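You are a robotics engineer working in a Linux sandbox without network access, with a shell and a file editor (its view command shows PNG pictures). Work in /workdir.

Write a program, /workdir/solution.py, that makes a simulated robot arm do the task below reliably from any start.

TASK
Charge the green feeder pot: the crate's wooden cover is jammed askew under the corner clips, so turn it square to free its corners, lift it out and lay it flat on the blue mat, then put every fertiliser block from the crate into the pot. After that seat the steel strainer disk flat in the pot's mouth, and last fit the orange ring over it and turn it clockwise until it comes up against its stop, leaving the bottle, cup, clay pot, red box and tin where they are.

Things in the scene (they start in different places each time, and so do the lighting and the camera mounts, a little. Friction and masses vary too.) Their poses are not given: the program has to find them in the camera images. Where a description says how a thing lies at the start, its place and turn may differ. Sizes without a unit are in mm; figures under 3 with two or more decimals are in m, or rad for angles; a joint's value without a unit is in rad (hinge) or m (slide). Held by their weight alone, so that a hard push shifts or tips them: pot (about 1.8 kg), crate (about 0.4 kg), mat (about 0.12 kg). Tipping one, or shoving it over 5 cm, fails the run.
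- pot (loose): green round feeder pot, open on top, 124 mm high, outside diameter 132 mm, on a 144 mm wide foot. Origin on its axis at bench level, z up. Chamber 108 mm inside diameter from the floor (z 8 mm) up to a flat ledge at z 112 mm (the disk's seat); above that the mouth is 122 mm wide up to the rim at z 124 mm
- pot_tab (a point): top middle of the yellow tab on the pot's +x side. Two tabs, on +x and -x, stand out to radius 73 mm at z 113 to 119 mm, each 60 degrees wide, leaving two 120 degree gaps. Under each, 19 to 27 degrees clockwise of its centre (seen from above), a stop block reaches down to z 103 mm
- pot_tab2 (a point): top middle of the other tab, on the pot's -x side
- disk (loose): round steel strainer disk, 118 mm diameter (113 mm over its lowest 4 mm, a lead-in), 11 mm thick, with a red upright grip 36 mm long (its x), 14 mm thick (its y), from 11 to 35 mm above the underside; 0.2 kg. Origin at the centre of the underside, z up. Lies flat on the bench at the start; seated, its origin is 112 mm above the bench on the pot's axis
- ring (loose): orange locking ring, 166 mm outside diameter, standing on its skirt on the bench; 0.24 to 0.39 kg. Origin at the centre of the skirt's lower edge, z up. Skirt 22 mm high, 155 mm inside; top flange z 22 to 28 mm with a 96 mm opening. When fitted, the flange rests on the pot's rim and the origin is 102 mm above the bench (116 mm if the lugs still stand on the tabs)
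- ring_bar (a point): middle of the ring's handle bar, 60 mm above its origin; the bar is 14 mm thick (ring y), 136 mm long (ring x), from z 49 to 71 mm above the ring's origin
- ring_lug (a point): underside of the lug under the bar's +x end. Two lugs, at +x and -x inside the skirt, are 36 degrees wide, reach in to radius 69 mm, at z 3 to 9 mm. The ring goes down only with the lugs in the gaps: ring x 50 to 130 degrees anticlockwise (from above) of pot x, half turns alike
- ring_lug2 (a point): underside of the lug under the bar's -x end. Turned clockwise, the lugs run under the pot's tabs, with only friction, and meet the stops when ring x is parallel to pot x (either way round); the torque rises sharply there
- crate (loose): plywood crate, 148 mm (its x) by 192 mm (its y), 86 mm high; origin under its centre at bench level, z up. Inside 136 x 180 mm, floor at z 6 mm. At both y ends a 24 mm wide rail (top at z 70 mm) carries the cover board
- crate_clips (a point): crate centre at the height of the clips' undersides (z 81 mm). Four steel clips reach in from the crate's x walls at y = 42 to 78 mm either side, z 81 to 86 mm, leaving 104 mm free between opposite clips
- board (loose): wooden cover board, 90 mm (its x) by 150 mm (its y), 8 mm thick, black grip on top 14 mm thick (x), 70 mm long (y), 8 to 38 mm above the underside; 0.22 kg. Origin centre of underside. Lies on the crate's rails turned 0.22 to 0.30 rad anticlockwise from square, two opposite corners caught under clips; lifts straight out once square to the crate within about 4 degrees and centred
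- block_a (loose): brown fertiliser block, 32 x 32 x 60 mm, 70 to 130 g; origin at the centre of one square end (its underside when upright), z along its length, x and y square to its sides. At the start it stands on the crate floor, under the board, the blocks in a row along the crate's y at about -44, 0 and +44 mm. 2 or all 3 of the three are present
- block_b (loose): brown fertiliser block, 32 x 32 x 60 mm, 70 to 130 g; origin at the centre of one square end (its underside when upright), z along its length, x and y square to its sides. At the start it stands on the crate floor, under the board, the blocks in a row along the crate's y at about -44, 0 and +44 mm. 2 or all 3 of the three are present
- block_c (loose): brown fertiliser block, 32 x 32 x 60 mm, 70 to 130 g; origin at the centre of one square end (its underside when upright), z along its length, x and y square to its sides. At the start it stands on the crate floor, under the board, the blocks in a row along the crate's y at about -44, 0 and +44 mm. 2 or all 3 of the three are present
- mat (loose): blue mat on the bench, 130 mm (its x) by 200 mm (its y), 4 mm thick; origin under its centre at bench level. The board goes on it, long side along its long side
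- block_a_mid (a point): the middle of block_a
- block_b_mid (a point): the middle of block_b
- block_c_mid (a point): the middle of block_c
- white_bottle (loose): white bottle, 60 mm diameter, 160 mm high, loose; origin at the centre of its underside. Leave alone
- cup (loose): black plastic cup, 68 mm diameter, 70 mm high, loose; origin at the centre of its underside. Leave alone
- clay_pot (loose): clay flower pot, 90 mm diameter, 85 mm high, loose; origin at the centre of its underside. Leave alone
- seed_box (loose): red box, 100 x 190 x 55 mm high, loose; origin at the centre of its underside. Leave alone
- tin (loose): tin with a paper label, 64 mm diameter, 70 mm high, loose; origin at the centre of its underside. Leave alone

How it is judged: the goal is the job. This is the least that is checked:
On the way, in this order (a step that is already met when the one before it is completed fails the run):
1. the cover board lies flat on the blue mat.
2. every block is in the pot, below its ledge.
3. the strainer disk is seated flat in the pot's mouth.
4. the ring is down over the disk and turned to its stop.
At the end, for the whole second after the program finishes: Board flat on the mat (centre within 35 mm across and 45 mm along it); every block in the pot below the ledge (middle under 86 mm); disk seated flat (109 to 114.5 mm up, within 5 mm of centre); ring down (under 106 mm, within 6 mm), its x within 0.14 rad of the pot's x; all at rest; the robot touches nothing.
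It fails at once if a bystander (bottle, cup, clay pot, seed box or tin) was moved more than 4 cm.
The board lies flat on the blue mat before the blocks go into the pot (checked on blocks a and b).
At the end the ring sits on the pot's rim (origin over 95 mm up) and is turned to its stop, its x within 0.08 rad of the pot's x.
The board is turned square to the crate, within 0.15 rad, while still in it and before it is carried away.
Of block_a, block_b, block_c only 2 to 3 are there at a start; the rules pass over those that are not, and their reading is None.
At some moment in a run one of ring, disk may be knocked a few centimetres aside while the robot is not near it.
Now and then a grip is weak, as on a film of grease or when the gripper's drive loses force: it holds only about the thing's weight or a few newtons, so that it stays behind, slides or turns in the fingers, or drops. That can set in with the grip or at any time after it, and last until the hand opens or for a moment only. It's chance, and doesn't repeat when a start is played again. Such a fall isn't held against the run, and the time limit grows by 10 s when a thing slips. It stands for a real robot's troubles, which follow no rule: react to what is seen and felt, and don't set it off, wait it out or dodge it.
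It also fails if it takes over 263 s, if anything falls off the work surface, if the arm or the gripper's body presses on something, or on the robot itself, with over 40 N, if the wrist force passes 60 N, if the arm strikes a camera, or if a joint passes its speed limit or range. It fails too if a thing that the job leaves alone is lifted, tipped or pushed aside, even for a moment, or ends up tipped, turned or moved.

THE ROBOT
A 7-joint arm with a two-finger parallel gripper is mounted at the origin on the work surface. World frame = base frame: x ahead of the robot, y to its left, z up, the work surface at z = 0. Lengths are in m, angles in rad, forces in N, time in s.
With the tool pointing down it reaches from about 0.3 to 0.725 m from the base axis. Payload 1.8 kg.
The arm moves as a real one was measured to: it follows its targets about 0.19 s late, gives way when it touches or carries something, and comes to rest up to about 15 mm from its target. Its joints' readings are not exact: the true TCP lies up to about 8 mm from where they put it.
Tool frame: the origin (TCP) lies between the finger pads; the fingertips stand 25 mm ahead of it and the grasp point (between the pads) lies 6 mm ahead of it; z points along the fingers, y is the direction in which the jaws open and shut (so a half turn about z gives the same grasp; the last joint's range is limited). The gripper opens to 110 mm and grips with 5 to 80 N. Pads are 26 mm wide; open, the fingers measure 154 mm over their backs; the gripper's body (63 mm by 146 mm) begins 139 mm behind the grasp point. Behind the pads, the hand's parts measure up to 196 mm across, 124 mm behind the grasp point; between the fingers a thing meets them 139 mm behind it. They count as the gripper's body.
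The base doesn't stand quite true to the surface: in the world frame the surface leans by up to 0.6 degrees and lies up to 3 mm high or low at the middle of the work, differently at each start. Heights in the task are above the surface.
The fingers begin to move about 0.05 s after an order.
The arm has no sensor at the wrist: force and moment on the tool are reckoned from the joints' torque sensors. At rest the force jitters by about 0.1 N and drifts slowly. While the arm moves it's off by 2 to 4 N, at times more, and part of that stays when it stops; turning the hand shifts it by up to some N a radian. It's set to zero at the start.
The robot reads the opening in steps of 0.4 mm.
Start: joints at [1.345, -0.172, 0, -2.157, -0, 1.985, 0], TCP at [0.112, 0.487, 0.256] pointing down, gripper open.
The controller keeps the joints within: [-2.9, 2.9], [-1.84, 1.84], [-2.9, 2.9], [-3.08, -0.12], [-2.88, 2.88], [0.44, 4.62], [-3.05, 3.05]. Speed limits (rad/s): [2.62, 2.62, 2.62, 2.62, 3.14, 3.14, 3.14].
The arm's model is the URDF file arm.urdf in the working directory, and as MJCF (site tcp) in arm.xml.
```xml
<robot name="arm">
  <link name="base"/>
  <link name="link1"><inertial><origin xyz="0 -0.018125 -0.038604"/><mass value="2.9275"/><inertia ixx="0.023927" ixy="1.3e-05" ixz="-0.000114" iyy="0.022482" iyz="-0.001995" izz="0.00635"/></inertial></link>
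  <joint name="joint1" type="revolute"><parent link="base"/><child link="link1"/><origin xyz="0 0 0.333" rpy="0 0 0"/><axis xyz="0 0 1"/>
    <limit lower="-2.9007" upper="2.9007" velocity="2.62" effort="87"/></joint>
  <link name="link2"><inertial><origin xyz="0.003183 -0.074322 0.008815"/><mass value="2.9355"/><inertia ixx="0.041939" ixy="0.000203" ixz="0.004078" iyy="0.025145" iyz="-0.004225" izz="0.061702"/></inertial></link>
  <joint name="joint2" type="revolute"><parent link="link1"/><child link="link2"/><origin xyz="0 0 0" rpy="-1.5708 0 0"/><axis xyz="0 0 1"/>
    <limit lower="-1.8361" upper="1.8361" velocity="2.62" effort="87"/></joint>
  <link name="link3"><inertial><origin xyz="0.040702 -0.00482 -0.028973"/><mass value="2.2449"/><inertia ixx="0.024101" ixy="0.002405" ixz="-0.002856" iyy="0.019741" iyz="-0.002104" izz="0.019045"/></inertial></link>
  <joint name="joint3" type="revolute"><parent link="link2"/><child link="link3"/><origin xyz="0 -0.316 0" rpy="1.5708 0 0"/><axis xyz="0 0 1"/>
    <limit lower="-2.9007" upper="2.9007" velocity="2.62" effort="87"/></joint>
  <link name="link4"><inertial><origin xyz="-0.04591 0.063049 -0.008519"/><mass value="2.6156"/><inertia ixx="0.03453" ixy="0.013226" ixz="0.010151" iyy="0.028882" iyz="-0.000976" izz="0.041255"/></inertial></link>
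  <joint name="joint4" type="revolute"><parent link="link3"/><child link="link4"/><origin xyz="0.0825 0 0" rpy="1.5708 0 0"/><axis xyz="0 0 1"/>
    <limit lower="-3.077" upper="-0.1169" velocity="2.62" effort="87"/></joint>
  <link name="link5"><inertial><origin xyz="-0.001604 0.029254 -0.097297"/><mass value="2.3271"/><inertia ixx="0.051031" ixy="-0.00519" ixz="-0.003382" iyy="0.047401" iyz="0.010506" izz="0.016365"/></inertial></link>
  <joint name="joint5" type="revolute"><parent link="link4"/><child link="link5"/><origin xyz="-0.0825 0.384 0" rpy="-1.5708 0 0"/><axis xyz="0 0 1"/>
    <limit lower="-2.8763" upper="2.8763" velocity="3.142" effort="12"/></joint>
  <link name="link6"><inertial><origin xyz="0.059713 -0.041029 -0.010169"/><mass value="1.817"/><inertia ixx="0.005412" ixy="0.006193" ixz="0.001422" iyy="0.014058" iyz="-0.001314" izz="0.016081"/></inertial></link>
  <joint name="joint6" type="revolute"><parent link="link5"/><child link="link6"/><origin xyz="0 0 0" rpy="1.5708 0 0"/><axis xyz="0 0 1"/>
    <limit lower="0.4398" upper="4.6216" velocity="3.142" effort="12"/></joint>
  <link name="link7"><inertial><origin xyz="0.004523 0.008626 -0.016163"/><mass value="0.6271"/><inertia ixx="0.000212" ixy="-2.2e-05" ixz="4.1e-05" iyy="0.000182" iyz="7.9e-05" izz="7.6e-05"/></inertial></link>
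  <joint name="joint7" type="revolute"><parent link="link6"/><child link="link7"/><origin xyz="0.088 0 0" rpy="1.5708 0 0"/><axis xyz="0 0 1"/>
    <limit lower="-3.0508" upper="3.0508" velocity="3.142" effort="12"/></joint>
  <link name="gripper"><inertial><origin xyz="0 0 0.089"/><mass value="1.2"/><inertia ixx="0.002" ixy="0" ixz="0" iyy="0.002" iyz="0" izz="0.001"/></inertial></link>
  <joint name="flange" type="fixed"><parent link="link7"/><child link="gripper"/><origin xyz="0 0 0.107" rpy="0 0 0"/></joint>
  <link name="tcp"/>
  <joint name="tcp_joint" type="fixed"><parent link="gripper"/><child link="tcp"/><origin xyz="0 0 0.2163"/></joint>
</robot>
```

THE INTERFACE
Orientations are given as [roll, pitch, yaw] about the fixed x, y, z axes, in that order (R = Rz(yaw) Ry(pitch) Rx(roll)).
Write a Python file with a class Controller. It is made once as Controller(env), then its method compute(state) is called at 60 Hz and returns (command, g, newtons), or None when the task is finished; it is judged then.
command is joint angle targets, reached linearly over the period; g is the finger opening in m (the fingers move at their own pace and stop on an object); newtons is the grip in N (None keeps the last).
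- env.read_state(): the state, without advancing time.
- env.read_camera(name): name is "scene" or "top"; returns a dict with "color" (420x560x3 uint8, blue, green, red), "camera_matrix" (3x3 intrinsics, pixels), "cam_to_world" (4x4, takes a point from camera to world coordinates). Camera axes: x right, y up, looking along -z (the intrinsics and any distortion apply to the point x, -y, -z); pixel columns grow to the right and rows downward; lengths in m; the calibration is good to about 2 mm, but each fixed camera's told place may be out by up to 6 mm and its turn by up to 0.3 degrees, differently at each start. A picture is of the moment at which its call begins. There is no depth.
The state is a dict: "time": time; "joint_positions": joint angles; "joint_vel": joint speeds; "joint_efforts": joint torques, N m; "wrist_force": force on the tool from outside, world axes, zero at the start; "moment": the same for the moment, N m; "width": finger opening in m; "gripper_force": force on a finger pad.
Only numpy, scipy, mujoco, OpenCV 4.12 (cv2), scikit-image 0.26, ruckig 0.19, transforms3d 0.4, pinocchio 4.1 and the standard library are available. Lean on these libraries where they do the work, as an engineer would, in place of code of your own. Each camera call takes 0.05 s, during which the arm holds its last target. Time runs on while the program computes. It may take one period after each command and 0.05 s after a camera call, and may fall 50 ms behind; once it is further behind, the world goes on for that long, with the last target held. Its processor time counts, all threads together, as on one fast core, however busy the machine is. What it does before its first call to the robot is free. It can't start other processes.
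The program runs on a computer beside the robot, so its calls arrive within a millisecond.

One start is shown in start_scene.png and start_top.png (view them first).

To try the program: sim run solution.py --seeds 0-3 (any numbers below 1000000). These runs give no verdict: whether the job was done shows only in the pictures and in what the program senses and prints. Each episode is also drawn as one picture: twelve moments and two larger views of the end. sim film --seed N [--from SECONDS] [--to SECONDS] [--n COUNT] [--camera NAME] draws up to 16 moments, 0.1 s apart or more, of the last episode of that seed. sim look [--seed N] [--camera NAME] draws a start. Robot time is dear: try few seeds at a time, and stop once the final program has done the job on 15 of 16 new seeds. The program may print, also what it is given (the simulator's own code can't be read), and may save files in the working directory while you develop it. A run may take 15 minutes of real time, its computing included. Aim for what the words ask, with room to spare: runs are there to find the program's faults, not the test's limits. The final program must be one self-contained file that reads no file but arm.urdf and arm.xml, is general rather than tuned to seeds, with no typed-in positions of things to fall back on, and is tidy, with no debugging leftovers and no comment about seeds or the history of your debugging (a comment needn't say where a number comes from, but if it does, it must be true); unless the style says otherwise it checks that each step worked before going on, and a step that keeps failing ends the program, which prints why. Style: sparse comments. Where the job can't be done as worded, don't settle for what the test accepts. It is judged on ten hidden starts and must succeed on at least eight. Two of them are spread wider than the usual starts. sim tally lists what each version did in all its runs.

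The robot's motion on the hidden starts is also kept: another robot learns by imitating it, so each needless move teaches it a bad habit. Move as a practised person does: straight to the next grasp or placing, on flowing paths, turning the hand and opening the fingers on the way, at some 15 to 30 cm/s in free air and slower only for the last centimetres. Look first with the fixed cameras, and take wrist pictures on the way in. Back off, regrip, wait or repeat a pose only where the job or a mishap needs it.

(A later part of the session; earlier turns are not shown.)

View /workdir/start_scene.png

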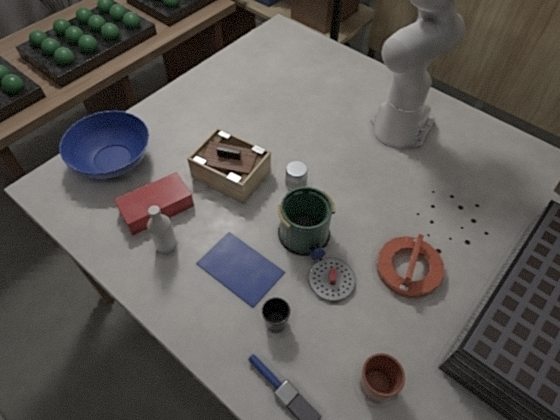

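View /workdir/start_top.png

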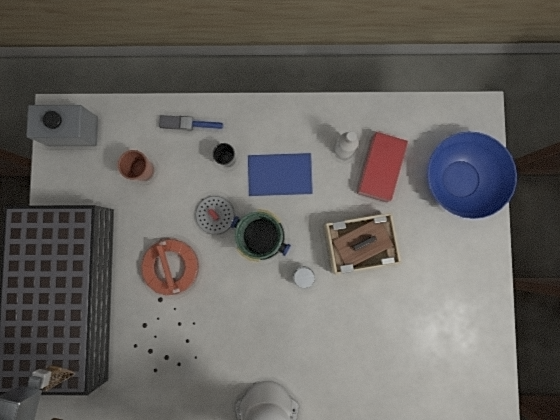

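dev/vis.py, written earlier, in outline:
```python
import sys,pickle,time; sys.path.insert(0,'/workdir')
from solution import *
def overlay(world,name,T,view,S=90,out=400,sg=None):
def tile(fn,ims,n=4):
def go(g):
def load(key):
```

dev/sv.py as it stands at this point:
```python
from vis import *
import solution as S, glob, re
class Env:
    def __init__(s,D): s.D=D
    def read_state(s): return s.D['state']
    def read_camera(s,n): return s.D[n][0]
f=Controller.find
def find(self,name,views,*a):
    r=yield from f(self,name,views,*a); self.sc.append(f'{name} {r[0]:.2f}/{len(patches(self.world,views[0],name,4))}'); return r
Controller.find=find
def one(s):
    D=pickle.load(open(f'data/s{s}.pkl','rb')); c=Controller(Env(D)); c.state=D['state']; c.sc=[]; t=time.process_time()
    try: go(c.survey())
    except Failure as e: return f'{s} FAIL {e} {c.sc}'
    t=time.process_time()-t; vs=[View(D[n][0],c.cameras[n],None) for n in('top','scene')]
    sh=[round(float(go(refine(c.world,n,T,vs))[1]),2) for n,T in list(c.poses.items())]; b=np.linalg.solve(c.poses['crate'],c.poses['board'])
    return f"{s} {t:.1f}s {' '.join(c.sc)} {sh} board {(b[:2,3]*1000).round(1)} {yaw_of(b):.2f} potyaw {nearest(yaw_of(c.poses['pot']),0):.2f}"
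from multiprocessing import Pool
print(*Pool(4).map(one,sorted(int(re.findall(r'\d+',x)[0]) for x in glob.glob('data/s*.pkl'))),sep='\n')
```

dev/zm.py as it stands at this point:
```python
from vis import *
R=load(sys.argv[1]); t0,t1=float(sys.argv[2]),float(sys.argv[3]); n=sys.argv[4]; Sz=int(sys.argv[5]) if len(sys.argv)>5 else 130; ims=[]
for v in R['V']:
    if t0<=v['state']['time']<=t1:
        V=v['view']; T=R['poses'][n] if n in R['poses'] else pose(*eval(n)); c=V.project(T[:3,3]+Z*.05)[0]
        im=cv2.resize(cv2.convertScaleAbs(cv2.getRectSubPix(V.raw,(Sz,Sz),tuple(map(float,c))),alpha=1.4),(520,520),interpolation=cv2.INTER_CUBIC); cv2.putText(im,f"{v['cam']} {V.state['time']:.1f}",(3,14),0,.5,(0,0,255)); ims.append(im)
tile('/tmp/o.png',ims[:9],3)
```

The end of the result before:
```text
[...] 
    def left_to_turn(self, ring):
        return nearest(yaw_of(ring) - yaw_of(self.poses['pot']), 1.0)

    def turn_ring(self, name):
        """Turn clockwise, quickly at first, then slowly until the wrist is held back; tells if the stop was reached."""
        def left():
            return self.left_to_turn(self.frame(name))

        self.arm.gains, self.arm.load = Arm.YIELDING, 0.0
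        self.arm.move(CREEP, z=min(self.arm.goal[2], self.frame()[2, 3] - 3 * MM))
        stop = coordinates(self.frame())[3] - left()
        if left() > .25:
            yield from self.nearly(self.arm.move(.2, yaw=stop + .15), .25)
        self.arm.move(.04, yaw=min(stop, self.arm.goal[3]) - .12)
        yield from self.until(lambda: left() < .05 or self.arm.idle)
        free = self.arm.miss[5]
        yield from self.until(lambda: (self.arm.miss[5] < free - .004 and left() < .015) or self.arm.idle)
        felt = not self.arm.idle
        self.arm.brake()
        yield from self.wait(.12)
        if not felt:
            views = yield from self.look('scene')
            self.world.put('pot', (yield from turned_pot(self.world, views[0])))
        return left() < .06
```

```bash
cd /workdir && cat > dev/ar.py <<'E'
from vis import *
w=World(); ims=[]
for key in sys.argv[1:]:
    R=load(key)
    for v in R['V']:
        if v['cam']!='top': continue
        restore(w,v if v['eye'] else R['V'][2]); P=(v if v['eye'] else R['V'][2])['poses']['pot']; top=v['view']
        if v['eye'] is None: w.data.qpos[:]=v['state']['joint_positions']; [w.forget(n) for n in('body','finger0','finger1')]
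        inside=grid(50*MM,2*MM); inside=inside[np.linalg.norm(inside,axis=1)<.05]+P[:3,3]+Z*.05
        part,b=w.rays(top.eye,inside)
        if np.isin(part,('arm','body','finger','disk')).mean()>.1: continue
        uv=top.project(inside)[0]; a=[(top.sample('red',uv)>th).sum()*4/1024 for th in(.006,.012,.02)]
        im=cv2.resize(np.uint8(255*(cv2.getRectSubPix(top.raw,(60,60),tuple(map(float,uv.mean(0))))/255)**.6),(240,240),interpolation=cv2.INTER_CUBIC); cv2.putText(im,f"{key} {v['state']['time']:.0f} {np.round(a,1)}",(3,14),0,.42,(0,0,255)); ims.append(im)
tile('/tmp/o.png',ims[:40],8)
E
python dev/ar.py 484414 494268 474283 474609 449272 474578 493318 475057 11b 470404 501600; python dev/sv.py
```

View /tmp/o.png

```text
0 2.1s pot 0.76/1 mat 0.79/4 ring 0.85/1 disk 0.89/4 crate 0.88/4 [0.59, 0.98, 0.85, 0.98, 0.75, 0.84] board [0.4 3.4] 0.21 potyaw -0.49
1 1.3s pot 0.75/1 mat 0.77/4 ring 0.83/1 disk 0.87/4 crate 0.89/4 [0.67, 0.98, 0.83, 0.98, 0.83, 0.76] board [ 1.  -4.9] 0.26 potyaw 0.45
2 1.3s pot 0.78/1 mat 0.71/4 ring 0.77/1 disk 0.89/4 crate 0.84/4 [0.61, 0.98, 0.81, 0.96, 0.7, 0.88] board [-1.1  1. ] 0.22 potyaw -0.41
3 1.4s pot 0.75/1 mat 0.71/4 ring 0.81/2 disk 0.84/4 crate 0.80/4 [0.66, 0.98, 0.85, 0.98, 0.86, 0.8] board [ 0.3 -3.9] 0.24 potyaw 0.09
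4 1.9s pot 0.74/1 mat 0.72/4 ring 0.82/1 disk 0.83/4 crate 0.83/4 [0.66, 0.98, 0.86, 0.98, 0.83, 0.76] board [1.3 0.1] 0.26 potyaw -0.43
5 2.0s pot 0.73/1 mat 0.71/4 ring 0.80/2 disk 0.75/4 crate 0.90/4 [0.64, 0.99, 0.84, 0.98, 0.78, 0.77] board [-2.3  4.3] 0.22 potyaw -0.22
6 1.7s pot 0.69/1 mat 0.60/4 ring 0.84/2 disk 0.77/4 crate 0.84/4 [0.6, 0.98, 0.84, 0.98, 0.78, 0.82] board [ 1.3 -3.9] 0.28 potyaw -0.13
7 1.5s pot 0.79/1 mat 0.77/4 ring 0.79/2 disk 0.73/4 crate 0.82/4 [0.67, 0.98, 0.83, 0.98, 0.79, 0.75] board [0.7 0.2] 0.22 potyaw -0.28
8 2.2s pot 0.74/1 mat 0.71/4 ring 0.80/2 disk 0.86/4 crate 0.72/4 [0.67, 0.98, 0.77, 0.98, 0.73, 0.89] board [-1.8 -2. ] 0.24 potyaw 0.28
9 2.3s pot 0.71/1 mat 0.74/4 ring 0.80/2 disk 0.89/4 crate 0.87/4 [0.65, 0.99, 0.9, 0.98, 0.76, 0.8] board [-3.   0.3] 0.20 potyaw 0.28
10 1.4s pot 0.74/1 mat 0.76/4 ring 0.71/1 disk 0.64/4 crate 0.88/4 [0.66, 0.98, 0.83, 0.98, 0.8, 0.73] board [-0.1  2.8] 0.25 potyaw -0.35
11 1.6s pot 0.72/1 mat 0.76/4 ring 0.72/1 disk 0.81/4 crate 0.77/4 [0.6, 0.98, 0.79, 0.98, 0.71, 0.85] board [ 1.8 -1.5] 0.25 potyaw -0.48
12 1.3s pot 0.63/1 mat 0.78/4 ring 0.83/1 disk 0.80/4 crate 0.83/4 [0.54, 0.98, 0.78, 0.98, 0.88, 0.8] board [1.9 2. ] 0.25 potyaw -0.33
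13 1.9s pot 0.73/1 mat 0.71/4 ring 0.76/1 disk 0.88/4 crate 0.86/4 [0.65, 0.98, 0.83, 0.98, 0.67, 0.79] board [1.6 3.2] 0.27 potyaw -0.24
14 1.5s pot 0.76/1 mat 0.72/4 ring 0.81/2 disk 0.83/4 crate 0.79/4 [0.66, 0.98, 0.82, 0.98, 0.8, 0.76] board [0.2 0.5] 0.21 potyaw 0.36
15 1.0s pot 0.73/1 mat 0.71/4 ring 0.77/1 disk 0.78/4 crate 0.83/4 [0.65, 0.98, 0.87, 0.98, 0.8, 0.8] board [1.  3.2] 0.28 potyaw -0.46
16 1.6s pot 0.71/1 mat 0.79/4 ring 0.82/1 disk 0.88/4 crate 0.89/4 [0.61, 0.98, 0.81, 0.98, 0.8, 0.76] board [-1.6  0.6] 0.27 potyaw -0.15
17 1.8s pot 0.68/1 mat 0.64/4 ring 0.75/1 disk 0.81/4 crate 0.81/4 [0.62, 0.99, 0.83, 0.98, 0.81, 0.8] board [ 0.6 -4.5] 0.25 potyaw -0.14
18 1.3s pot 0.76/1 mat 0.77/4 ring 0.84/2 disk 0.87/4 crate 0.89/4 [0.57, 0.98, 0.87, 0.98, 0.81, 0.83] board [-0.2 -3.3] 0.28 potyaw -0.42
19 1.6s pot 0.67/1 mat 0.71/4 ring 0.79/1 disk 0.86/4 crate 0.87/4 [0.64, 0.99, 0.82, 0.98, 0.84, 0.82] board [-0.9  2.3] 0.25 potyaw -0.44
20 1.5s pot 0.77/1 mat 0.76/4 ring 0.78/1 disk 0.81/4 crate 0.84/4 [0.6, 0.97, 0.82, 0.98, 0.76, 0.77] board [ 0.6 -2.2] 0.23 potyaw 0.02
21 1.7s pot 0.65/1 mat 0.63/4 ring 0.78/2 disk 0.77/4 crate 0.81/4 [0.59, 0.98, 0.82, 0.98, 0.86, 0.81] board [2.  0.5] 0.27 potyaw -0.41
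22 1.5s pot 0.81/1 mat 0.78/4 ring 0.81/2 disk 0.80/4 crate 0.86/4 [0.68, 0.98, 0.79, 0.98, 0.8, 0.79] board [-2.   0.1] 0.21 potyaw 0.15
23 1.5s pot 0.68/1 mat 0.73/4 ring 0.82/2 disk 0.88/4 crate 0.86/4 [0.62, 0.98, 0.85, 0.98, 0.76, 0.77] board [ 1.  -0.1] 0.24 potyaw -0.40
```

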